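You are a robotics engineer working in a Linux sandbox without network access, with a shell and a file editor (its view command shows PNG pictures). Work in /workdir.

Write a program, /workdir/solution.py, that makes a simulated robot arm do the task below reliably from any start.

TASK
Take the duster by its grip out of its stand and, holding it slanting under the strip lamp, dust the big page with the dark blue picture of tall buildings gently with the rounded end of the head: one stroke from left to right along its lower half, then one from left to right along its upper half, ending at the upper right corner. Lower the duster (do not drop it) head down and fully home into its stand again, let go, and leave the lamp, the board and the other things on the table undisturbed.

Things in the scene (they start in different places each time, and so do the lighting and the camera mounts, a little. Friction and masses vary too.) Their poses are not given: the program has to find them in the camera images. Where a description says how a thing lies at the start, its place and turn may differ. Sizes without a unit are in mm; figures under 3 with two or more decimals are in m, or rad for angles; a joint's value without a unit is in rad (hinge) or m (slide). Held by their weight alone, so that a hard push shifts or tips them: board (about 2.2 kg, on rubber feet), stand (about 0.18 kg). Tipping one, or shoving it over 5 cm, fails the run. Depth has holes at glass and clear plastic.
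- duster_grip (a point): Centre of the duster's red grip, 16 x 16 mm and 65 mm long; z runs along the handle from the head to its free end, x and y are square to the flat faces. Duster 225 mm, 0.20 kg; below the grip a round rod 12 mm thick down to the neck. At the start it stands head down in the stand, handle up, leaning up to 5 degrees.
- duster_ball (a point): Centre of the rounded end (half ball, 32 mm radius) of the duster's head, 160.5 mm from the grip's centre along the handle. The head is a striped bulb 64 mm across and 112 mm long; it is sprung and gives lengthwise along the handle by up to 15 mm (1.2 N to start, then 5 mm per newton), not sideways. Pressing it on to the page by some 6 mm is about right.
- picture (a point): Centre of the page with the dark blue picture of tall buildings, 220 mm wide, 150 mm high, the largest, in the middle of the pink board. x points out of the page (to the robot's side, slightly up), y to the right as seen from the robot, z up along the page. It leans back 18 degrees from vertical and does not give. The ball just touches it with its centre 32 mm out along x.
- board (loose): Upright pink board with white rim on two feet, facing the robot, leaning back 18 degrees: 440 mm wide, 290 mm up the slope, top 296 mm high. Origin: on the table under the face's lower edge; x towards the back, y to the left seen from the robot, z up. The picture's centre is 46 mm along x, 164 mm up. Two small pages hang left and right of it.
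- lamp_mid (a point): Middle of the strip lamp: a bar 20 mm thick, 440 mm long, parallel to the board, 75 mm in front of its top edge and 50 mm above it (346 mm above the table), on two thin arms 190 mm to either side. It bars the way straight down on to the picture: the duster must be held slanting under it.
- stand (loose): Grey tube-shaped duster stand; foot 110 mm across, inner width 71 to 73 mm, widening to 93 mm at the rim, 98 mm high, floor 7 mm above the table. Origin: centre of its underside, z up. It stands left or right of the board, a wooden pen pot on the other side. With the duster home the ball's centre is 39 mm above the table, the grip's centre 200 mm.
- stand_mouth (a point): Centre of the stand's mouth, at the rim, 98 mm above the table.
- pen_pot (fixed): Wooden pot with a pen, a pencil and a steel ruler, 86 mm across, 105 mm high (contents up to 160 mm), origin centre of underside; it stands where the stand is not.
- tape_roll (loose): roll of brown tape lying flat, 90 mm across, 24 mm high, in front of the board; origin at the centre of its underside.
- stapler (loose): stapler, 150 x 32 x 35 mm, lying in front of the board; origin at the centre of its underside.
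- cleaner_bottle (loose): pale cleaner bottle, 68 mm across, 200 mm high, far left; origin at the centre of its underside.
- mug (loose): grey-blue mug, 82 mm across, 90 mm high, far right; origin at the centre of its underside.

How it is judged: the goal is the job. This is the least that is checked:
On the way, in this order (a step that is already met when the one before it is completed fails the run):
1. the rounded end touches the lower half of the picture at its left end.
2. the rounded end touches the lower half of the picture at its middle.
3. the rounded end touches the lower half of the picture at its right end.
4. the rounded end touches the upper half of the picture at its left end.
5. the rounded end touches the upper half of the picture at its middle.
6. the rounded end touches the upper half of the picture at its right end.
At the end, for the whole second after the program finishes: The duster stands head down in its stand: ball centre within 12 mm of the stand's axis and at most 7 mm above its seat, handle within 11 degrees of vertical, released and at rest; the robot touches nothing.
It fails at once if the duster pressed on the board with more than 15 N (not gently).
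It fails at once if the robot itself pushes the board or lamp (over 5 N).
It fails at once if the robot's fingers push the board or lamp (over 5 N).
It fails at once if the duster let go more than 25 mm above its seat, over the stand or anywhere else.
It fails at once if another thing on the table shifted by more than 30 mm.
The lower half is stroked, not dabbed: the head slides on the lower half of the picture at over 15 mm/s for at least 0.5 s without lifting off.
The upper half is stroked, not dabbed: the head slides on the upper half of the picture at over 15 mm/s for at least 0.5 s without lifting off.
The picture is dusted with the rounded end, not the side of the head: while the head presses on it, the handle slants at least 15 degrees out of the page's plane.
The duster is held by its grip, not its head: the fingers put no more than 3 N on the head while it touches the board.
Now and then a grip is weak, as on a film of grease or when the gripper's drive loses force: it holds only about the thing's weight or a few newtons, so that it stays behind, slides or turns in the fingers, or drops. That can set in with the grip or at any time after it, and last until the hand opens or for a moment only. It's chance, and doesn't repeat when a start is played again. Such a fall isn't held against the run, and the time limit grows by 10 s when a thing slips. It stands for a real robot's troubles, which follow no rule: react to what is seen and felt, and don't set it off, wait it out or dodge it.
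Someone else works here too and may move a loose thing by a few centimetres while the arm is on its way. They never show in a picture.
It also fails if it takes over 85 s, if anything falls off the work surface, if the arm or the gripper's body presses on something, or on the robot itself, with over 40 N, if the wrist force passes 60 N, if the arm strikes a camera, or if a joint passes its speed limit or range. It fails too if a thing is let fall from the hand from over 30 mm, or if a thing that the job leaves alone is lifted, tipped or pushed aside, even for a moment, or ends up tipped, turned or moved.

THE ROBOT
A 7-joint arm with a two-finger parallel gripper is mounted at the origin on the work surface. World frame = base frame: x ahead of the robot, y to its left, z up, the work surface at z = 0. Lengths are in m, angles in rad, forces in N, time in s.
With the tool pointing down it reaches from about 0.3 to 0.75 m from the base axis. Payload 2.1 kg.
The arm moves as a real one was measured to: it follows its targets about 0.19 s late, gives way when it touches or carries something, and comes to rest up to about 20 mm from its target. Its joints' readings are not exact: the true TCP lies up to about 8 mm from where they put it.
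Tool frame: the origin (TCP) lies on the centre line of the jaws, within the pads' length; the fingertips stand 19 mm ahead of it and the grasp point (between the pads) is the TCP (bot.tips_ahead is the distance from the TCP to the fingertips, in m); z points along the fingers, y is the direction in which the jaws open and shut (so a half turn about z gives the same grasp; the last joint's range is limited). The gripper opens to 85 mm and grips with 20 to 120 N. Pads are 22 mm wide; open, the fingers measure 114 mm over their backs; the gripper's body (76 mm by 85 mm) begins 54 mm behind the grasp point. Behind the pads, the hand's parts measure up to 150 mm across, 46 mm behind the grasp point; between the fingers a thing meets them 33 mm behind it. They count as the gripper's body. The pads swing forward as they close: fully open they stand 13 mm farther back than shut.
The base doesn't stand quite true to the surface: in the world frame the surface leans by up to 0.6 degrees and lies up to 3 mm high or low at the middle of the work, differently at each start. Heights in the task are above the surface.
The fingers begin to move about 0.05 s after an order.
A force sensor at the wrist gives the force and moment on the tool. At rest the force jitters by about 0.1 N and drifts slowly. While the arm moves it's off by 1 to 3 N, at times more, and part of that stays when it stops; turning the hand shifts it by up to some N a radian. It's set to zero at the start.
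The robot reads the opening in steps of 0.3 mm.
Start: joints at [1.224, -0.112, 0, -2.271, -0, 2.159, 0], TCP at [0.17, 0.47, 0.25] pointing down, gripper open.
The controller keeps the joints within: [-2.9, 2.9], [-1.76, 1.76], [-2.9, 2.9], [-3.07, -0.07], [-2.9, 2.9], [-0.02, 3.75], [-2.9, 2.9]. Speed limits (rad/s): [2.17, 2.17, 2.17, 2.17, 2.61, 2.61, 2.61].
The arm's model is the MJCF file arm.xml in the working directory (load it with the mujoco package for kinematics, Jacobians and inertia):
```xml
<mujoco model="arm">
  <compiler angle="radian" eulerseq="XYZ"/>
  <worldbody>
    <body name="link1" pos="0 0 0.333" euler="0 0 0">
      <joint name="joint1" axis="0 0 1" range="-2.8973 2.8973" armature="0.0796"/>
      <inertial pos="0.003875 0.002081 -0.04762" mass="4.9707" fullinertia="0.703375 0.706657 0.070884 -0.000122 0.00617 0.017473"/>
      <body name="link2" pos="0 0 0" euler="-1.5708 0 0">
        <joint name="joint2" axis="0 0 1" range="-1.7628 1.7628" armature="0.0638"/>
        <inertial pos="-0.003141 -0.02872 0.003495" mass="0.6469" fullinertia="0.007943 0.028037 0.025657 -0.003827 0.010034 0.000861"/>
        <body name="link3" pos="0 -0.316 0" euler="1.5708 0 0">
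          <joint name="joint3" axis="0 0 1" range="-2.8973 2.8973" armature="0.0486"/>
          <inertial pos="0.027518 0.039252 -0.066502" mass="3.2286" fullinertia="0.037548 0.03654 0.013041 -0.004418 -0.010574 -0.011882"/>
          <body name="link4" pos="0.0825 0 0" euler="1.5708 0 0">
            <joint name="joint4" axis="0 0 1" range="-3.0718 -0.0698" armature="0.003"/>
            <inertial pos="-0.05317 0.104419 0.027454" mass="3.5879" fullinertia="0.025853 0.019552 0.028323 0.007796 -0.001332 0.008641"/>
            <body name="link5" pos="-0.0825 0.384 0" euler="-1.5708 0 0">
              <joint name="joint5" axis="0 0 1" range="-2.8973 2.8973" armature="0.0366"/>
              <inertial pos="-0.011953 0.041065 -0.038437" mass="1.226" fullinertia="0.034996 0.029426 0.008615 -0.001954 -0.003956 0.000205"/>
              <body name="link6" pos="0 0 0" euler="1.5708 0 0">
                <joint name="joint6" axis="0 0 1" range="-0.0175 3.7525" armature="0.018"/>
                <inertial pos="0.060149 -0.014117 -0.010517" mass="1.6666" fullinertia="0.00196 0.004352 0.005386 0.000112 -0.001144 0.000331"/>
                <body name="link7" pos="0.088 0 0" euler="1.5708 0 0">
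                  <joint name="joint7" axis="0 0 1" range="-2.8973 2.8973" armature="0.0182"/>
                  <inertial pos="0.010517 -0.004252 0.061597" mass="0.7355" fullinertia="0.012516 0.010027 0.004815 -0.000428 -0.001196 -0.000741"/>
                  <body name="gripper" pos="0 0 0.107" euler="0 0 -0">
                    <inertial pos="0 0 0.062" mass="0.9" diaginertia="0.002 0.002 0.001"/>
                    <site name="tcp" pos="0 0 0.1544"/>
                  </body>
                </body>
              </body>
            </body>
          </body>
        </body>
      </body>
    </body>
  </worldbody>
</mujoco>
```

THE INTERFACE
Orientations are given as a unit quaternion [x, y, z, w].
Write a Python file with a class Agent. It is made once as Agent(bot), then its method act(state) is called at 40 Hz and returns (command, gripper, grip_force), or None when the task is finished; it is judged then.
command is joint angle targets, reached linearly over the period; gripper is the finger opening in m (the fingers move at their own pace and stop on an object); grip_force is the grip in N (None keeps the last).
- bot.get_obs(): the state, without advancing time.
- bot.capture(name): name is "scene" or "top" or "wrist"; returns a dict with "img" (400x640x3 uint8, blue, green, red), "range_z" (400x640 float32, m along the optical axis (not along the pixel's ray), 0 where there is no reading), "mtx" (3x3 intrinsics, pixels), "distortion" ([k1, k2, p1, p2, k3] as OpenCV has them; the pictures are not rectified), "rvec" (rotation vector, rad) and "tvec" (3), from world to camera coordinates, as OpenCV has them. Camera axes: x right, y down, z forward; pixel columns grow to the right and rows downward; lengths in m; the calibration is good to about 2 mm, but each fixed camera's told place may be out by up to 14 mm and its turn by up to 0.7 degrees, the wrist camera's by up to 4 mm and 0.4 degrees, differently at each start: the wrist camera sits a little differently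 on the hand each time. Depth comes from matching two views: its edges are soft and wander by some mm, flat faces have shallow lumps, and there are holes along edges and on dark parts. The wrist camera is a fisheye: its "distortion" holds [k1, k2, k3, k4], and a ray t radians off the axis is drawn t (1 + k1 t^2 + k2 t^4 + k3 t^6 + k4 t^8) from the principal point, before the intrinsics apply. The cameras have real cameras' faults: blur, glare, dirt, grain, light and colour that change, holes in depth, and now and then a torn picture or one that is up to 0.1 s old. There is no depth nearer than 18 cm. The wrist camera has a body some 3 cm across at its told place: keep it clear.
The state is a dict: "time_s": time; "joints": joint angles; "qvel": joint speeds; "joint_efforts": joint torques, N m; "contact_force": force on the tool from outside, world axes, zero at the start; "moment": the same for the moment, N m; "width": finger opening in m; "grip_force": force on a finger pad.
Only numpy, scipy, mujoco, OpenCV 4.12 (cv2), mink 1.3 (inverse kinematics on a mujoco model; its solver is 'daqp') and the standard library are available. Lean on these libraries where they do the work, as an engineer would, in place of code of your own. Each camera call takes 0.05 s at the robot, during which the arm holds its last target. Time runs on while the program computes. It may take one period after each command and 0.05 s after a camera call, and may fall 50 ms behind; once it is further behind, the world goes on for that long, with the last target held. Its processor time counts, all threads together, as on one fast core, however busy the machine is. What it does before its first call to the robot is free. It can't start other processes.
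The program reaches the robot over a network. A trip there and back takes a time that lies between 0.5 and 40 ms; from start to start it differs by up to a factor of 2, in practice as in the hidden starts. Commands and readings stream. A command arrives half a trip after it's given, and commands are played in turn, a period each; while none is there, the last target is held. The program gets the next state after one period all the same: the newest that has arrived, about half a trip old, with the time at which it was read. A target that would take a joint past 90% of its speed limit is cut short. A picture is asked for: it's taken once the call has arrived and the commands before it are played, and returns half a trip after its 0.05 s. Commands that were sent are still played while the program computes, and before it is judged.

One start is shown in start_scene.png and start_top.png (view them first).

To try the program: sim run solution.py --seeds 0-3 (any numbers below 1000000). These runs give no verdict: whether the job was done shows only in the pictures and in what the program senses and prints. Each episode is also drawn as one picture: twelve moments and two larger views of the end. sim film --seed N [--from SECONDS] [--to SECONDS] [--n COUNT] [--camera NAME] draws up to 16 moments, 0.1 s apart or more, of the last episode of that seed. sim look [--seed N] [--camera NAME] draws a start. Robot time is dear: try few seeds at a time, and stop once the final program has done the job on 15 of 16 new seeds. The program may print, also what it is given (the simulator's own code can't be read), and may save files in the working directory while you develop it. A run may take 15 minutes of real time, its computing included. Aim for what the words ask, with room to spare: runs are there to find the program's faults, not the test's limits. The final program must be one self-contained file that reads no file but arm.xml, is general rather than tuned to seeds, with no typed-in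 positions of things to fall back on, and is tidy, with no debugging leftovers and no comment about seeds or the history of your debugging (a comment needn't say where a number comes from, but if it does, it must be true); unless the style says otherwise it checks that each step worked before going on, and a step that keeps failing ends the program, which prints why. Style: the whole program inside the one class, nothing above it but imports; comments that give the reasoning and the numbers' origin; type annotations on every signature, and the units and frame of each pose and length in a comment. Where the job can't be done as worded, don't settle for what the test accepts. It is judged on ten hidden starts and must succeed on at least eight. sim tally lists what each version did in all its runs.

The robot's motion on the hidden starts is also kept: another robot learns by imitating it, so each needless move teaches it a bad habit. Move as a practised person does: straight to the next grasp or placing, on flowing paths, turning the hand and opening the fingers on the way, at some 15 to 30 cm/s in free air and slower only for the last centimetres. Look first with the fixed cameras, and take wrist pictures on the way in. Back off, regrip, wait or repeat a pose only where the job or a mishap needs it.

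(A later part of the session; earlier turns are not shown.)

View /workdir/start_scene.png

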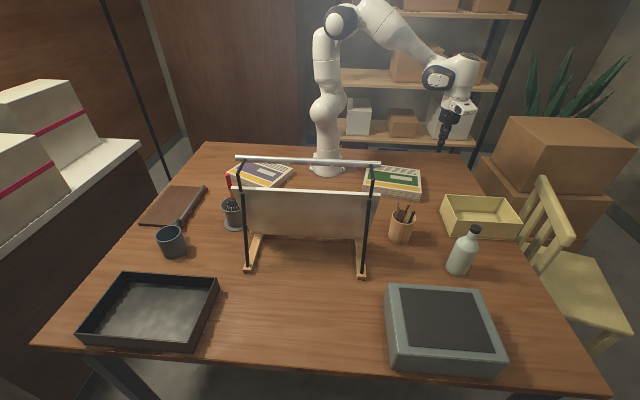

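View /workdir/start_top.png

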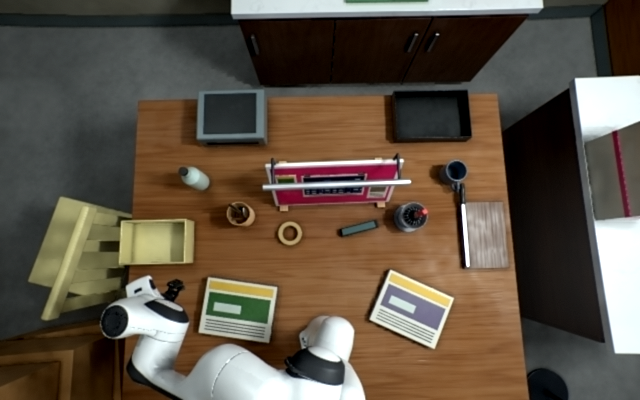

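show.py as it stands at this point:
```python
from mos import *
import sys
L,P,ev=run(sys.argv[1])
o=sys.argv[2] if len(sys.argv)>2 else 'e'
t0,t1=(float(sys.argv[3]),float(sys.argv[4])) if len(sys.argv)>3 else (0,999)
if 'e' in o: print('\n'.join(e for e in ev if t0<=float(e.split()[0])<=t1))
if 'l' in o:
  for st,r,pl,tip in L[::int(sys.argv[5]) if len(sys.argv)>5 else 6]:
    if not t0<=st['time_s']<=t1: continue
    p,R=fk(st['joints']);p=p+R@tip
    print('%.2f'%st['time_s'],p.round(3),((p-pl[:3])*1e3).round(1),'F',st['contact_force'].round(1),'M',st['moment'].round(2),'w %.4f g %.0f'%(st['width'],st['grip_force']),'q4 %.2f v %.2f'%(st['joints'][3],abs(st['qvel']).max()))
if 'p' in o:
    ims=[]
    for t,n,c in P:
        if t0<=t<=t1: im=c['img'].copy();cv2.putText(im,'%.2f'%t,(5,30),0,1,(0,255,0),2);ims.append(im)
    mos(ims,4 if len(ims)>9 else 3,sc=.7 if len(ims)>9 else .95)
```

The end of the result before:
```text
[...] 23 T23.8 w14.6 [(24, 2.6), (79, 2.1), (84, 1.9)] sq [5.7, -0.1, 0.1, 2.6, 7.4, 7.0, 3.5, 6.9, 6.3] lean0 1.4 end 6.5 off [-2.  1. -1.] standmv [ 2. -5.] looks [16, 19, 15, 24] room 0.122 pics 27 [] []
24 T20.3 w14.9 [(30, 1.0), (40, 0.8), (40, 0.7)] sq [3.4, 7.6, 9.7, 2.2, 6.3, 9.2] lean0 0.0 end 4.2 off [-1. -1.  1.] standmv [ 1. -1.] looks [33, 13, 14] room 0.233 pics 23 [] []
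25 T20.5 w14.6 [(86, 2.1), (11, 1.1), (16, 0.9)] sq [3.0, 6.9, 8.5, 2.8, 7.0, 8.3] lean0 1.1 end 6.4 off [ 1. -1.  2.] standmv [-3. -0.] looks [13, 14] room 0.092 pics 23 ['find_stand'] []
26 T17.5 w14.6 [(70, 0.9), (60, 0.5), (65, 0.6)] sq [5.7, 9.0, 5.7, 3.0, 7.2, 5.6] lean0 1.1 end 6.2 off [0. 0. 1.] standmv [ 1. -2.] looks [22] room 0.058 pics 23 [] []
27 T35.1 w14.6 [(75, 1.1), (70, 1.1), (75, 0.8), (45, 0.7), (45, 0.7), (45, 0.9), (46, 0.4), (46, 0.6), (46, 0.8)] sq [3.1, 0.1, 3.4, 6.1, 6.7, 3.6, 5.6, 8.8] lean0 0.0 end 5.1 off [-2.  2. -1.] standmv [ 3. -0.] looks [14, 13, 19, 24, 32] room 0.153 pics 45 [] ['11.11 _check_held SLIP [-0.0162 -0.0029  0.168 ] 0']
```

```bash
cd /workdir; python show.py 23 e 8 16 | cut -c1-140;python show.py 23 l 9 12.5 4 | cut -c1-140; echo; python show.py 21 e 4 9 | cut -c1-140; python show.py 21 l 5 7.5 4 | cut -c1-140; echo; python show.py 27 e 7.5 22 | cut -c1-140; python show.py 27 l 9 12 4 | cut -c1-140;python show.py 27 l 18.2 20 3 | cut -c1-140
```

```text
8.03 _check_held 0.0 [-0.003  -0.0009  0.1689] [ 0.0233  0.0061 -0.9997]
8.03 _find_page [ 0.6034 -0.0442  0.1782] [-0.9553  0.0792  0.2847]
8.03 _look_again 0.015211589693107744
8.32 _check_held 0.0 [-0.0032 -0.001   0.169 ] [ 0.0269  0.0073 -0.9996]
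8.32 _find_page [ 0.6049 -0.0532  0.18  ] [-0.9548  0.0759  0.2873]
8.32 _look_again 0.010226635174227602
8.59 _check_held 0.0 [-0.0028 -0.0008  0.169 ] [ 0.0215  0.0043 -0.9998]
8.59 _find_page [ 0.6064 -0.0523  0.1822] [-0.9556  0.0763  0.2846]
8.59 _look_again 0.003329018762768888
8.59 _move [ 0.5793  0.0458  0.1474  0.     -0.5464  0.    ] room -0.006
8.59 _move [ 0.5646 -0.1479  0.1507  0.     -0.5464  0.    ] room -0.006
8.59 _move [ 0.5483 -0.1438  0.1797  0.     -0.5464  0.    ] room 0.018
9.94 _check_held 0.0057 [-0.0047 -0.0014  0.1689] [ 0.0361  0.0068 -0.9993]
10.69 _check_held -0.0001 [-0.0031 -0.001   0.169 ] [ 0.0205  0.0071 -0.9998]
11.43 _check_held 0.0001 [-0.003  -0.0007  0.169 ] [ 0.0222  0.0034 -0.9997]
11.71 == _stroke
11.71 _move [ 0.5265 -0.0482  0.1782  0.     -0.5513  0.    ] room 0.046
11.71 _move [ 0.5574  0.044   0.185   0.     -0.5562  0.    ] room 0.025
12.22 _check_held 0.0 [-0.003  -0.0009  0.169 ] [ 0.0228  0.0052 -0.9997]
12.22 _find_page [ 0.6234 -0.0346  0.178 ] [-0.9548  0.0767  0.2872]
12.22 _look_again 0.024262894894780913
12.49 _check_held 0.0 [-0.0031 -0.0009  0.1689] [ 0.0235  0.004  -0.9997]
12.49 _find_page [ 0.6251 -0.0342  0.1805] [-0.9556  0.0764  0.2846]
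12.49 _look_again 0.002995080778865944
12.49 _move [ 0.5981  0.0639  0.1453  0.     -0.5562  0.    ] room -0.006
12.49 _move [ 0.5837 -0.1299  0.1496  0.     -0.5562  0.    ] room -0.006
12.49 _move [ 0.567  -0.1263  0.1784  0.     -0.5562  0.    ] room 0.018
13.84 _check_held 0.0026 [-0.0043 -0.0012  0.1688] [ 0.0321  0.0043 -0.9995]
14.59 _check_held 0.0074 [-0.0048 -0.001   0.1688] [ 0.0349  0.0023 -0.9994]
15.33 _check_held 0.007 [-0.005  -0.0011  0.1688] [ 0.036   0.0057 -0.9993]
15.61 == _stroke
15.61 _move [ 0.5546 -0.0303  0.2162  0.     -0.5713  0.    ] room 0.050
15.61 _move [ 0.5987  0.0612  0.2554  0.     -0.5864  0.    ] room 0.026
9.02 [0.559 0.04  0.184] [ 1.3 -3.6 -0.2] F [ 0.3 -0.5 -1.5] M [-0.12  1.3  -0.03] w 0.0146 g 97 q4 -2.73 v 0.14
9.12 [0.559 0.042 0.183] [-0.7 -1.7  0.9] F [-0.1 -0.3 -1.1] M [-0.09  1.38  0.  ] w 0.0146 g 97 q4 -2.73 v 0.12
9.22 [0.56  0.045 0.177] [-2.7  0.3  1.3] F [-0.4 -0.1 -0.4] M [-0.06  1.38  0.01] w 0.0146 g 97 q4 -2.73 v 0.25
9.32 [0.565 0.046 0.169] [-2.6  0.9  1.1] F [-0.3 -0.7 -1.2] M [-0.06  1.37  0.02] w 0.0146 g 97 q4 -2.73 v 0.33
9.42 [0.57  0.046 0.161] [-1.8  0.4  0.2] F [ 0.1 -0.9 -2. ] M [-0.09  1.35 -0.  ] w 0.0146 g 97 q4 -2.73 v 0.34
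9.52 [0.575 0.045 0.152] [-1.1 -0.1 -1.1] F [-0.3 -0.1 -2.1] M [-0.03  1.42  0.04] w 0.0146 g 97 q4 -2.73 v 0.29
9.62 [0.578 0.042 0.147] [-0.5  0.8 -2.1] F [-3.8  1.8 -1.4] M [0.53 2.53 0.44] w 0.0146 g 98 q4 -2.73 v 0.11
9.72 [0.578 0.038 0.146] [-0.3  3.6 -1.8] F [-5.1  1.7 -0.6] M [0.64 2.86 0.51] w 0.0146 g 98 q4 -2.73 v 0.10
9.82 [0.578 0.031 0.147] [ 0.3  5.6 -0.6] F [-4.7  1.2 -0.8] M [0.64 2.84 0.49] w 0.0146 g 98 q4 -2.73 v 0.09
10.02 [0.578 0.01  0.149] [1.4 2.9 0.9] F [-0.6 -1.3 -2.1] M [-0.02  1.51 -0.01] w 0.0146 g 99 q4 -2.74 v 0.19
10.12 [ 0.578 -0.002  0.15 ] [ 2.5 -0.4  1.6] F [-0.1 -0.2 -1.9] M [ 0.01  1.44 -0.01] w 0.0146 g 99 q4 -2.74 v 0.15
10.22 [ 0.578 -0.013  0.15 ] [ 3.  -2.4  1.7] F [ 1.  -0.9 -1.2] M [ 0.01  1.39 -0.03] w 0.0146 g 99 q4 -2.74 v 0.12
10.32 [ 0.578 -0.022  0.15 ] [ 3.3 -2.2  1.8] F [ 0.  -0.9 -1.8] M [ 0.04  1.38 -0.02] w 0.0146 g 99 q4 -2.74 v 0.10
10.42 [ 0.577 -0.03   0.15 ] [ 3.6 -0.9  1.8] F [-0.1  0.3 -1.8] M [0.08 1.39 0.01] w 0.0146 g 99 q4 -2.74 v 0.10
10.52 [ 0.577 -0.037  0.15 ] [3.8 0.4 1.7] F [ 0.3  0.3 -1.5] M [0.11 1.38 0.01] w 0.0146 g 99 q4 -2.74 v 0.11
10.72 [ 0.576 -0.055  0.15 ] [3.7 0.3 1.4] F [-0.6  0.2 -1.4] M [0.2  1.37 0.03] w 0.0146 g 100 q4 -2.74 v 0.15
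10.82 [ 0.575 -0.065  0.15 ] [ 3.4 -0.2  1.3] F [-0.1  0.2 -2.4] M [ 0.13  1.38 -0.03] w 0.0146 g 100 q4 -2.74 v 0.11
10.92 [ 0.574 -0.073  0.15 ] [2.9 0.6 1.3] F [-0.3 -0.3 -2.1] M [0.2  1.35 0.02] w 0.0146 g 100 q4 -2.74 v 0.13
11.02 [ 0.573 -0.082  0.149] [2.  0.8 1.8] F [-0.4  0.1 -1.7] M [ 0.22  1.37 -0.  ] w 0.0146 g 100 q4 -2.74 v 0.13
11.12 [ 0.573 -0.091  0.147] [1.7 0.7 1.6] F [-0.8 -1.1 -2.5] M [0.24 1.39 0.  ] w 0.0146 g 100 q4 -2.73 v 0.14
11.22 [ 0.572 -0.101  0.146] [1.6 0.5 1.1] F [ 0.2  0.1 -2. ] M [0.26 1.38 0.  ] w 0.0146 g 100 q4 -2.73 v 0.14
11.32 [ 0.572 -0.11   0.147] [1.8 0.4 1.4] F [-0.8  0.1 -1.3] M [ 0.27  1.37 -0.  ] w 0.0146 g 100 q4 -2.73 v 0.14
11.51 [ 0.571 -0.127  0.148] [1.9 0.1 1.7] F [ 0.3 -0.5 -0.6] M [ 0.27  1.35 -0.03] w 0.0146 g 100 q4 -2.72 v 0.14
11.61 [ 0.57  -0.136  0.147] [1.8 0.7 1.4] F [-0.4 -1.1 -1.4] M [ 0.34  1.35 -0.  ] w 0.0146 g 100 q4 -2.72 v 0.13
11.71 [ 0.569 -0.143  0.148] [2.1 0.6 1.1] F [ 0.1 -0.5 -2. ] M [ 0.29  1.35 -0.05] w 0.0146 g 100 q4 -2.71 v 0.11
11.81 [ 0.568 -0.147  0.15 ] [ 2.6 -0.2  0.1] F [ 0.5 -0.6 -2.1] M [ 0.28  1.38 -0.05] w 0.0146 g 100 q4 -2.71 v 0.12
11.91 [ 0.562 -0.147  0.153] [ 0.6 -0.2 -2.8] F [ 0.2 -1.1 -3. ] M [ 0.33  1.41 -0.02] w 0.0146 g 100 q4 -2.71 v 0.42
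12.01 [ 0.555 -0.145  0.161] [-2.  -0.7 -3.1] F [-0.4 -1.  -1.5] M [ 0.26  1.29 -0.06] w 0.0146 g 100 q4 -2.71 v 0.39
12.11 [ 0.548 -0.139  0.169] [-2.9 -4.3 -1.3] F [-0.7 -2.  -1. ] M [ 0.06  1.26 -0.16] w 0.0146 g 100 q4 -2.73 v 0.46
12.30 [ 0.535 -0.092  0.175] [-3.  -2.4 -0.6] F [-0.3  0.8 -0.5] M [0.4  1.36 0.09] w 0.0146 g 100 q4 -2.78 v 0.55
12.40 [ 0.528 -0.064  0.176] [ -8.2 -28.7  -2.5] F [-1.4 -1.1 -0.9] M [ 0.17  1.61 -0.03] w 0.0146 g 100 q4 -2.82 v 0.44

4.12 _check_held 0.0 [-0.0027 -0.0008  0.1692] [ 0.0203  0.0062 -0.9998]
4.12 == _stroke
4.12 _move [ 0.6205  0.0977  0.1788  0.     -0.6632  0.    ] room 0.028
4.75 _check_held 0.0 [-0.0022 -0.0002  0.1693] [ 0.0143 -0.0048 -0.9999]
4.75 _find_page [ 0.6718 -0.0018  0.1757] [-0.9506  0.0747  0.3014]
4.75 _look_again 0.003739404694530105
5.01 _check_held 0.0 [-0.0103 -0.0003  0.1696] [ 0.0598 -0.0029 -0.9982]
5.01 _find_page [0.6696 0.0009 0.1752] [-0.9511  0.0745  0.2999]
5.01 _look_again 0.007630057146208533
5.01 _move [ 0.6481  0.1014  0.1481  0.     -0.6632  0.    ] room -0.007
5.01 _move [ 0.6333 -0.0939  0.1489  0.     -0.6632  0.    ] room -0.007
5.01 _move [ 0.6145 -0.091   0.1765  0.     -0.6632  0.    ] room 0.020
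6.47 _check_held SLIP [-0.016  -0.0004  0.1693] 0
6.47 == _take_stock
6.47 _move [ 0.6157  0.0532  0.1573  0.     -0.6632  0.    ] room 0.108
7.28 _find_in_hand Duster(ball=array([-0.0146, -0.0006,  0.1694]), axis=array([ 0.0834,  0.0011, -0.9965]))
7.28 == _put_back
7.28 _move [ 0.5073  0.2705  0.1904 -0.0011 -0.0835  0.    ] room 0.099
7.28 _move [ 0.5073  0.2705  0.1434 -0.0011 -0.0835  0.    ] room 0.093
8.33 _check_held 0.0 [-0.0145 -0.0002  0.17  ] [ 0.0816 -0.0036 -0.9967]
8.33 _find_stand [0.5053 0.268  0.0065]
8.33 _look_again 0.0035334077944239152
8.58 _check_held 0.0 [-0.0143 -0.0006  0.1697] [ 0.0801  0.0035 -0.9968]
8.58 _find_stand [0.5081 0.2704 0.0049]
8.58 _look_again 0.00390004734894198
8.58 _move [ 0.5078  0.2703  0.0542 -0.0035 -0.0802  0.0001] room 0.105
8.58 _move [ 0.5078  0.2703  0.0402 -0.0035 -0.0802  0.0001] room 0.105
5.03 [0.553 0.189 0.176] [  7.1 -22.6  -1.4] F [ 0.1  1.4 -0.5] M [-0.17  0.8   0.03] w 0.0146 g 98 q4 -2.30 v 0.99
5.13 [0.559 0.18  0.175] [  1.6 -13.6  -2.7] F [-0.7  2.1 -2.1] M [-0.23  1.19  0.07] w 0.0146 g 98 q4 -2.36 v 0.67
5.23 [0.569 0.168 0.175] [ 0.5 -6.2 -2.5] F [-1.   0.2 -3.2] M [-0.14  1.03  0.06] w 0.0146 g 98 q4 -2.42 v 0.91
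5.33 [0.583 0.152 0.176] [ 3.6 -4.7 -2. ] F [ 0.3 -0.3 -2.3] M [-0.23  1.13  0.03] w 0.0146 g 98 q4 -2.49 v 1.06
5.43 [0.599 0.132 0.178] [ 6.3 -5.6 -2.3] F [0.2 1.3 0.6] M [-0.31  1.24 -0.04] w 0.0146 g 98 q4 -2.55 v 1.14
5.53 [0.612 0.115 0.178] [ 3.1 -3.2 -3.9] F [-0.9  1.1 -0.8] M [-0.34  1.39 -0.07] w 0.0146 g 98 q4 -2.61 v 1.08
5.63 [0.622 0.102 0.177] [ 0.8 -2.3 -4.8] F [ 0.2 -1.  -1.8] M [-0.44  1.49 -0.17] w 0.0146 g 98 q4 -2.66 v 0.89
5.73 [0.626 0.098 0.173] [-1.3 -1.2 -5.2] F [-0.3 -1.2 -2.4] M [-0.4   1.7  -0.14] w 0.0146 g 98 q4 -2.68 v 0.32
5.83 [0.63  0.101 0.167] [-2.3  1.9 -3.5] F [ 0.9 -0.3 -1.3] M [-0.19  1.59  0.03] w 0.0146 g 98 q4 -2.67 v 0.27
5.93 [0.636 0.103 0.162] [-2.1  3.5 -1.3] F [-0.6  0.1 -1.6] M [-0.19  1.58  0.03] w 0.0146 g 98 q4 -2.67 v 0.29
6.03 [0.641 0.104 0.156] [-1.7  3.2 -0.3] F [-0.4  0.2 -1.8] M [-0.17  1.57  0.04] w 0.0146 g 98 q4 -2.66 v 0.28
6.13 [0.645 0.101 0.151] [-0.9  2.3 -0.3] F [-3.7  2.6  0. ] M [0.43 2.56 0.6 ] w 0.0146 g 98 q4 -2.65 v 0.15
6.23 [0.646 0.096 0.148] [-1.1  3.  -0.8] F [-4.7  2.2 -0.5] M [0.51 2.74 0.65] w 0.0146 g 98 q4 -2.66 v 0.10
6.33 [0.645 0.088 0.147] [-1.3  3.6 -0.7] F [-4.4  1.9 -0.3] M [0.5  2.75 0.63] w 0.0146 g 98 q4 -2.66 v 0.13
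6.52 [0.644 0.07  0.147] [-1.5  3.4 -1.1] F [-3.9  1.2  0.1] M [0.51 2.75 0.57] w 0.0146 g 98 q4 -2.67 v 0.16
6.62 [0.643 0.061 0.146] [-2.3  2.3 -2.3] F [-2.7  1.8  0.3] M [0.44 2.29 0.46] w 0.0146 g 98 q4 -2.68 v 0.12
6.72 [0.639 0.054 0.143] [-4.5  1.8 -5.6] F [-2.6 -0.2 -0.4] M [0.13 2.16 0.2 ] w 0.0146 g 98 q4 -2.69 v 0.11
6.82 [0.635 0.052 0.143] [-5.   0.9 -7.1] F [ 0.3  0.2 -2.7] M [-0.05  1.78  0.05] w 0.0146 g 98 q4 -2.70 v 0.19
6.92 [0.63  0.052 0.146] [-3.   0.6 -5.8] F [ 0.5  0.5 -2.7] M [-0.12  1.57 -0.01] w 0.0146 g 98 q4 -2.71 v 0.29
7.02 [0.624 0.053 0.151] [-1.2  0.1 -3.9] F [ 0.7  0.9 -1.8] M [-0.14  1.6   0.  ] w 0.0146 g 98 q4 -2.73 v 0.30
7.12 [0.618 0.053 0.154] [-0.8 -0.1 -2.6] F [-0.3  0.2 -1.9] M [-0.12  1.64 -0.  ] w 0.0146 g 98 q4 -2.75 v 0.20
7.30 [0.603 0.053 0.146] [-0.8  0.  -2.2] F [ 0.4  0.1 -2.2] M [-0.11  1.66 -0.  ] w 0.0146 g 98 q4 -2.76 v 0.01
7.40 [0.603 0.053 0.146] [-0.8  0.  -2.2] F [ 0.2 -0.2 -1.8] M [-0.13  1.59  0.  ] w 0.0146 g 98 q4 -2.76 v 0.01
7.50 [0.604 0.054 0.148] [ 0.6 -0.3 -1. ] F [ 0.  -1.1 -3. ] M [-0.25  1.67 -0.09] w 0.0146 g 98 q4 -2.75 v 0.16

7.75 _check_held 0.0 [-0.0027 -0.0018  0.1684] [ 0.0175 -0.0043 -0.9998]
7.75 _find_page None None
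7.75 _look_again None
8.01 _check_held 0.0 [-0.0029 -0.0017  0.1684] [ 0.0175 -0.005  -0.9998]
8.01 _find_page [ 0.5439 -0.0123  0.1741] [-0.956   0.0207  0.2927]
8.01 _look_again 0.012634471897195618
8.26 _check_held 0.0 [-0.0029 -0.0017  0.1683] [ 0.0212 -0.0056 -0.9998]
8.26 _find_page [ 0.5456 -0.0099  0.1755] [-0.9572  0.0203  0.2887]
8.26 _look_again 0.0032881895711039033
8.26 _move [ 0.5127  0.086   0.1405  0.     -0.4454  0.    ] room -0.006
8.26 _move [ 0.5084 -0.1084  0.1421  0.     -0.4454  0.    ] room -0.006
8.26 _move [ 0.495  -0.1054  0.1726  0.     -0.4454  0.    ] room 0.016
9.59 _check_held 0.0031 [-0.0043 -0.0025  0.1683] [ 0.0261  0.0019 -0.9997]
10.35 _check_held 0.0001 [-0.0038 -0.0021  0.1683] [ 0.0251  0.     -0.9997]
11.11 _check_held SLIP [-0.0162 -0.0029  0.168 ] 0
11.11 == _take_stock
11.11 _move [ 0.4826 -0.1021  0.1444  0.     -0.4454  0.    ] room 0.077
11.92 _find_in_hand Duster(ball=array([-0.0162, -0.0029,  0.169 ]), axis=array([ 0.0924,  0.0056, -0.9957]))
11.92 == _put_back
11.92 _move [ 0.3711 -0.4263  0.1859 -0.0056 -0.0926  0.    ] room 0.167
11.92 _move [ 0.3711 -0.4263  0.1389 -0.0056 -0.0926  0.    ] room 0.164
13.30 _check_held 0.0 [-0.0158 -0.0028  0.169 ] [ 0.0896  0.0065 -0.996 ]
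13.30 _find_stand [ 0.3742 -0.4272  0.0026]
13.30 _look_again 0.0033973791840453092
13.58 _check_held 0.0 [-0.0162 -0.0029  0.1692] [ 0.0933  0.0087 -0.9956]
13.58 _find_stand [ 0.3726 -0.428   0.0013]
13.58 _look_again 0.0021539041901211934
13.58 _move [ 0.3725 -0.428   0.0505 -0.0087 -0.0934  0.0001] room 0.181
13.58 _move [ 0.3725 -0.428   0.0365 -0.0087 -0.0934  0.0001] room 0.179
14.13 _check_held 0.0 [-0.0162 -0.0028  0.1691] [ 0.0941  0.0019 -0.9956]
14.13 _find_stand [ 0.3717 -0.4258  0.0026]
14.13 _look_again 0.0026474422929957165
15.23 == _let_go
15.41 _move [ 0.3654 -0.4222  0.2821 -0.0015 -0.0942  0.0044] room 0.162
16.08 == _locate
16.19 _find_stand [ 0.3743 -0.4288  0.0031]
16.19 _find_standing Duster(ball=array([ 0.3727, -0.4263,  0.0415]), axis=array([-0.0551,  0.0876,  0.9946]))
16.19 == _take
16.30 _find_stand [ 0.3723 -0.4263  0.0014]
16.30 _find_standing Duster(ball=array([ 0.3726, -0.4257,  0.0412]), axis=array([-0.0483,  0.0861,  0.9951]))
16.30 _find_page None None
16.30 _find_flat (array([ 0.7056,  0.7081, -0.027 ]), np.float64(0.7490686421925726))
16.30 _look_again 0.019473808781381025
16.56 _find_stand [ 0.3743 -0.4289  0.0028]
16.56 _find_standing Duster(ball=array([ 0.373 , -0.4266,  0.0416]), axis=array([-0.0538,  0.0921,  0.9943]))
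16.56 _find_flat (array([ 0.7097,  0.704 , -0.0268]), np.float64(0.6948838819104148))
16.56 _look_again 0.0010051326443087426
16.56 _move [ 0.3639 -0.411   0.2101 -0.0208 -0.1048  0.0581] room 0.168
16.89 _find_stand [ 0.3728 -0.4259  0.0016]
16.89 _find_standing Duster(ball=array([ 0.3733, -0.426 ,  0.0424]), axis=array([-0.0536,  0.0903,  0.9945]))
16.89 _find_flat (array([ 0.7084,  0.7053, -0.0259]), np.float64(0.8777841287787287))
16.89 _look_again 0.0009503488919179532
16.89 == _close
18.04 _move [ 0.3733 -0.426   0.1734 -0.0193 -0.1034  0.065 ] room 0.152
18.52 _check_held 0.0 [-0.0077 -0.0033  0.1758] [ 0.0547  0.0104 -0.9985]
18.52 == _stroke
18.52 _move [ 0.4976  0.0815  0.1894  0.     -0.4462  0.    ] room 0.022
18.55 == _take_stock
19.15 == _locate
19.26 _find_stand [ 0.3723 -0.4253  0.0015]
19.26 _find_standing Duster(ball=array([ 0.3721, -0.4244,  0.0416]), axis=array([-0.0359,  0.0698,  0.9969]))
19.26 == _take
19.36 _find_stand [ 0.3723 -0.4253  0.0014]
19.36 _find_standing Duster(ball=array([ 0.3722, -0.4245,  0.0416]), axis=array([-0.0366,  0.0699,  0.9969]))
19.36 _find_page None None
19.36 _find_flat (array([ 0.6943,  0.7192, -0.025 ]), np.float64(0.4015019839721975))
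19.36 _look_again 0.02439618267298671
19.62 _find_stand [ 0.3745 -0.4265  0.0048]
19.62 _find_standing Duster(ball=array([ 0.3724, -0.4244,  0.0415]), axis=array([-0.0401,  0.0665,  0.997 ]))
19.62 _find_flat (array([ 0.6918,  0.7218, -0.0203]), np.float64(0.5517288855843806))
19.62 _look_again 0.0008978186695968622
19.62 _move [ 0.3656 -0.4131  0.2105 -0.014  -0.0765  0.083 ] room 0.171
19.95 _find_stand [ 0.3726 -0.425   0.0015]
19.95 _find_standing Duster(ball=array([ 0.3726, -0.4244,  0.0423]), axis=array([-0.0347,  0.0737,  0.9967]))
19.95 _find_flat (array([ 0.6971,  0.7164, -0.0287]), np.float64(0.7687469120407272))
19.95 _look_again 0.001824085245389277
19.95 == _close
21.10 _move [ 0.3726 -0.4244  0.1733 -0.0226 -0.0783  0.0796] room 0.152
21.58 _check_held 0.0 [-0.0026 -0.0026  0.1699] [ 0.0252  0.0155 -0.9996]
21.58 == _stroke
21.58 _move [ 0.4945  0.0814  0.1814  0.     -0.4463  0.    ] room 0.023
9.03 [0.504 0.085 0.158] [-1.2 -0.  -0.5] F [-0.1  0.5 -3. ] M [-0.18  1.17  0.02] w 0.0146 g 97 q4 -2.76 v 0.34
9.13 [0.508 0.085 0.149] [-0.8 -0.3 -1.4] F [-0.7  0.7 -2.9] M [-0.16  1.19  0.02] w 0.0146 g 97 q4 -2.76 v 0.31
9.23 [0.512 0.083 0.143] [ 0.5 -0.3 -1.4] F [-3.1  1.6 -1.7] M [0.36 2.22 0.36] w 0.0146 g 98 q4 -2.77 v 0.16
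9.33 [0.513 0.08  0.14 ] [ 0.2  1.5 -1.2] F [-3.8  1.8 -1.5] M [0.44 2.55 0.42] w 0.0146 g 98 q4 -2.77 v 0.11
9.43 [0.513 0.074 0.14 ] [ 0.2  3.9 -0.4] F [-4.4  1.8 -0.6] M [0.5  2.72 0.44] w 0.0146 g 98 q4 -2.77 v 0.11
9.62 [0.512 0.057 0.141] [-0.   4.3  0.3] F [-3.7  1.2 -3.8] M [0.1  2.16 0.15] w 0.0146 g 98 q4 -2.78 v 0.14
9.72 [0.514 0.045 0.142] [1.8 0.4 1.7] F [-0.3  0.8 -1.7] M [-0.1   1.26  0.01] w 0.0146 g 99 q4 -2.78 v 0.19
9.82 [0.515 0.033 0.143] [ 3.  -2.3  2.4] F [-1.  -0.4 -2.6] M [-0.11  1.21 -0.02] w 0.0146 g 99 q4 -2.78 v 0.14
9.92 [0.515 0.024 0.143] [ 3.6 -2.5  3.2] F [-1.5 -0.4 -1.3] M [0.12 1.7  0.11] w 0.0146 g 100 q4 -2.78 v 0.10
10.02 [0.515 0.017 0.142] [ 2.7 -0.4  2.8] F [-0.9  0.7 -1.8] M [0.17 1.66 0.11] w 0.0146 g 100 q4 -2.79 v 0.09
10.12 [0.514 0.009 0.141] [2.4 1.4 2.3] F [-1.5  1.  -2.4] M [0.22 1.76 0.14] w 0.0146 g 100 q4 -2.79 v 0.10
10.22 [0.514 0.001 0.141] [2.5 2.3 2. ] F [-2.5  1.2 -1.2] M [0.37 2.05 0.2 ] w 0.0146 g 100 q4 -2.79 v 0.13
10.40 [ 0.514 -0.016  0.141] [2.2 1.9 1.5] F [-3.4  1.3 -0.7] M [0.45 2.3  0.21] w 0.0146 g 100 q4 -2.79 v 0.17
10.50 [ 0.513 -0.026  0.141] [2.1 0.7 1.4] F [-0.5  0.3 -3.3] M [0.12 1.24 0.03] w 0.0152 g 72 q4 -2.79 v 0.16
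10.60 [ 0.514 -0.036  0.141] [ 2.3 -0.6  1.9] F [-0.3 -0.5 -2.2] M [ 0.08  1.25 -0.  ] w 0.0146 g 97 q4 -2.79 v 0.16
10.70 [ 0.515 -0.046  0.139] [ 3.4 -1.1  2.2] F [ 0.4 -0.8 -2.3] M [ 0.09  1.17 -0.01] w 0.0146 g 97 q4 -2.79 v 0.15
10.80 [ 0.516 -0.055  0.136] [ 3.3 -0.7  0.8] F [ 0.5 -0.1 -2.4] M [0.13 1.19 0.01] w 0.0146 g 97 q4 -2.79 v 0.14
10.90 [ 0.515 -0.063  0.135] [ 2.4  0.  -0.6] F [ 0.3 -0.2 -1.8] M [0.16 1.23 0.01] w 0.0146 g 97 q4 -2.79 v 0.14
11.00 [ 0.514 -0.071  0.135] [ 2.3  0.5 -0.2] F [-0.7  0.6 -2.7] M [0.18 1.2  0.01] w 0.0146 g 97 q4 -2.78 v 0.15
11.18 [ 0.514 -0.088  0.137] [2.6 0.3 1.4] F [-0.9 -0.3 -1.6] M [ 0.15  1.18 -0.02] w 0.0146 g 97 q4 -2.78 v 0.16
11.28 [ 0.513 -0.097  0.136] [1.4 0.  0.2] F [-0.3 -0.5 -2.1] M [ 0.18  1.19 -0.  ] w 0.0146 g 97 q4 -2.78 v 0.16
11.38 [ 0.507 -0.103  0.132] [-3.  -0.3 -4.5] F [-0.2 -0.8 -2.3] M [ 0.08  1.1  -0.07] w 0.0146 g 97 q4 -2.78 v 0.18
11.48 [ 0.499 -0.102  0.13 ] [-6.3  0.5 -8.1] F [ 0.4  0.2 -3.3] M [0.24 1.12 0.  ] w 0.0146 g 97 q4 -2.79 v 0.26
11.58 [ 0.491 -0.101  0.132] [-6.3  1.4 -8.1] F [-0.6 -0.7 -2.5] M [0.26 1.14 0.01] w 0.0146 g 97 q4 -2.80 v 0.39
11.68 [ 0.485 -0.101  0.136] [-5.3  1.3 -5.9] F [-0.3 -0.2 -2.4] M [0.24 1.18 0.01] w 0.0146 g 97 q4 -2.82 v 0.37
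11.78 [ 0.48  -0.101  0.14 ] [-4.8  0.8 -3.5] F [-0.9 -0.4 -1.9] M [ 0.22  1.22 -0.  ] w 0.0146 g 97 q4 -2.83 v 0.21
11.97 [ 0.464 -0.096  0.136] [-4.3  0.8 -2.3] F [ 0.3 -0.3 -2. ] M [ 0.2   1.01 -0.  ] w 0.0146 g 97 q4 -2.84 v 0.00
18.27 [ 0.374 -0.427  0.043] [ 0.6 -0.7 -0.2] F [-0.5 -0.2 -2.9] M [0.27 0.24 0.  ] w 0.0146 g 98 q4 -2.26 v 0.03
18.34 [ 0.374 -0.427  0.046] [ 0.8 -1.  -1.6] F [-0.2 -0.6 -4.2] M [0.29 0.22 0.01] w 0.0156 g 27 q4 -2.25 v 0.17
18.42 [ 0.374 -0.427  0.054] [ 0.9 -1.4 -2.8] F [-0.3 -1.8 -3.9] M [ 0.17  0.34 -0.01] w 0.0156 g 25 q4 -2.24 v 0.36
18.57 [ 0.374 -0.428  0.087] [ 0.6 -2.4 -5. ] F [ 1.8 -0.9 -3. ] M [0.28 0.23 0.  ] w 0.0156 g 14 q4 -2.20 v 0.63
18.65 [ 0.375 -0.43   0.105] [ 1.3 -3.7  3.2] F [ 0.9 -0.6  1.2] M [ 0.17  0.15 -0.  ] w 0.0106 g 0 q4 -2.18 v 0.48
18.73 [ 0.374 -0.429  0.122] [ 0.7 -3.5  4.8] F [-0.2  0.1  1.4] M [ 0.22  0.21 -0.01] w 0.0003 g 0 q4 -2.16 v 0.50
18.80 [ 0.363 -0.412  0.301] [-1.  -1.4  3. ] F [-0.2 -0.4  2.3] M [ 0.2  0.2 -0. ] w 0.0000 g 0 q4 -2.14 v 0.26
18.88 [ 0.363 -0.411  0.302] [-1.5 -0.7  4.5] F [-0.7 -0.   1. ] M [ 0.29  0.27 -0.  ] w 0.0047 g 0 q4 -2.14 v 0.03
18.95 [ 0.362 -0.411  0.299] [-2.   0.1  1.5] F [-0.5  0.1 -0.2] M [ 0.24  0.2  -0.01] w 0.0159 g 0 q4 -2.14 v 0.05
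19.02 [ 0.362 -0.41   0.297] [-2.1  0.4 -0.4] F [-0.4  0.1  0. ] M [0.19 0.18 0.  ] w 0.0271 g 0 q4 -2.14 v 0.03
19.10 [ 0.362 -0.41   0.297] [-2.   0.5 -0.9] F [-0.6  0.   0.2] M [0.22 0.21 0.01] w 0.0383 g 0 q4 -2.14 v 0.01
19.18 [ 0.362 -0.41   0.297] [-1.9  0.6 -0.8] F [-0.4  0.1 -0. ] M [0.22 0.22 0.  ] w 0.0494 g 0 q4 -2.14 v 0.01
19.41 [ 0.362 -0.41   0.297] [-1.8  0.7 -0.9] F [-0.5 -0.1  0. ] M [ 0.21  0.2  -0.  ] w 0.0578 g 0 q4 -2.14 v 0.00
19.48 [ 0.362 -0.41   0.297] [-1.8  0.7 -0.8] F [-0.5 -0.  -0.1] M [0.21 0.21 0.  ] w 0.0578 g 0 q4 -2.14 v 0.00
19.64 [ 0.363 -0.41   0.293] [-1.1  0.2  1.3] F [-1.6 -0.6  3. ] M [0.13 0.2  0.  ] w 0.0578 g 0 q4 -2.14 v 0.15
19.72 [ 0.363 -0.409  0.284] [-0.6  0.5  0.7] F [-1.4  0.3  0.6] M [ 0.21  0.21 -0.  ] w 0.0578 g 0 q4 -2.15 v 0.19
19.79 [ 0.364 -0.408  0.274] [-0.   1.  -2.2] F [-0.   0.3 -1.7] M [ 0.22  0.17 -0.  ] w 0.0578 g 0 q4 -2.16 v 0.16
19.87 [ 0.364 -0.407  0.269] [ 0.5  1.3 -4.5] F [ 0.6 -0.2 -1.3] M [0.13 0.08 0.  ] w 0.0578 g 0 q4 -2.16 v 0.04
```

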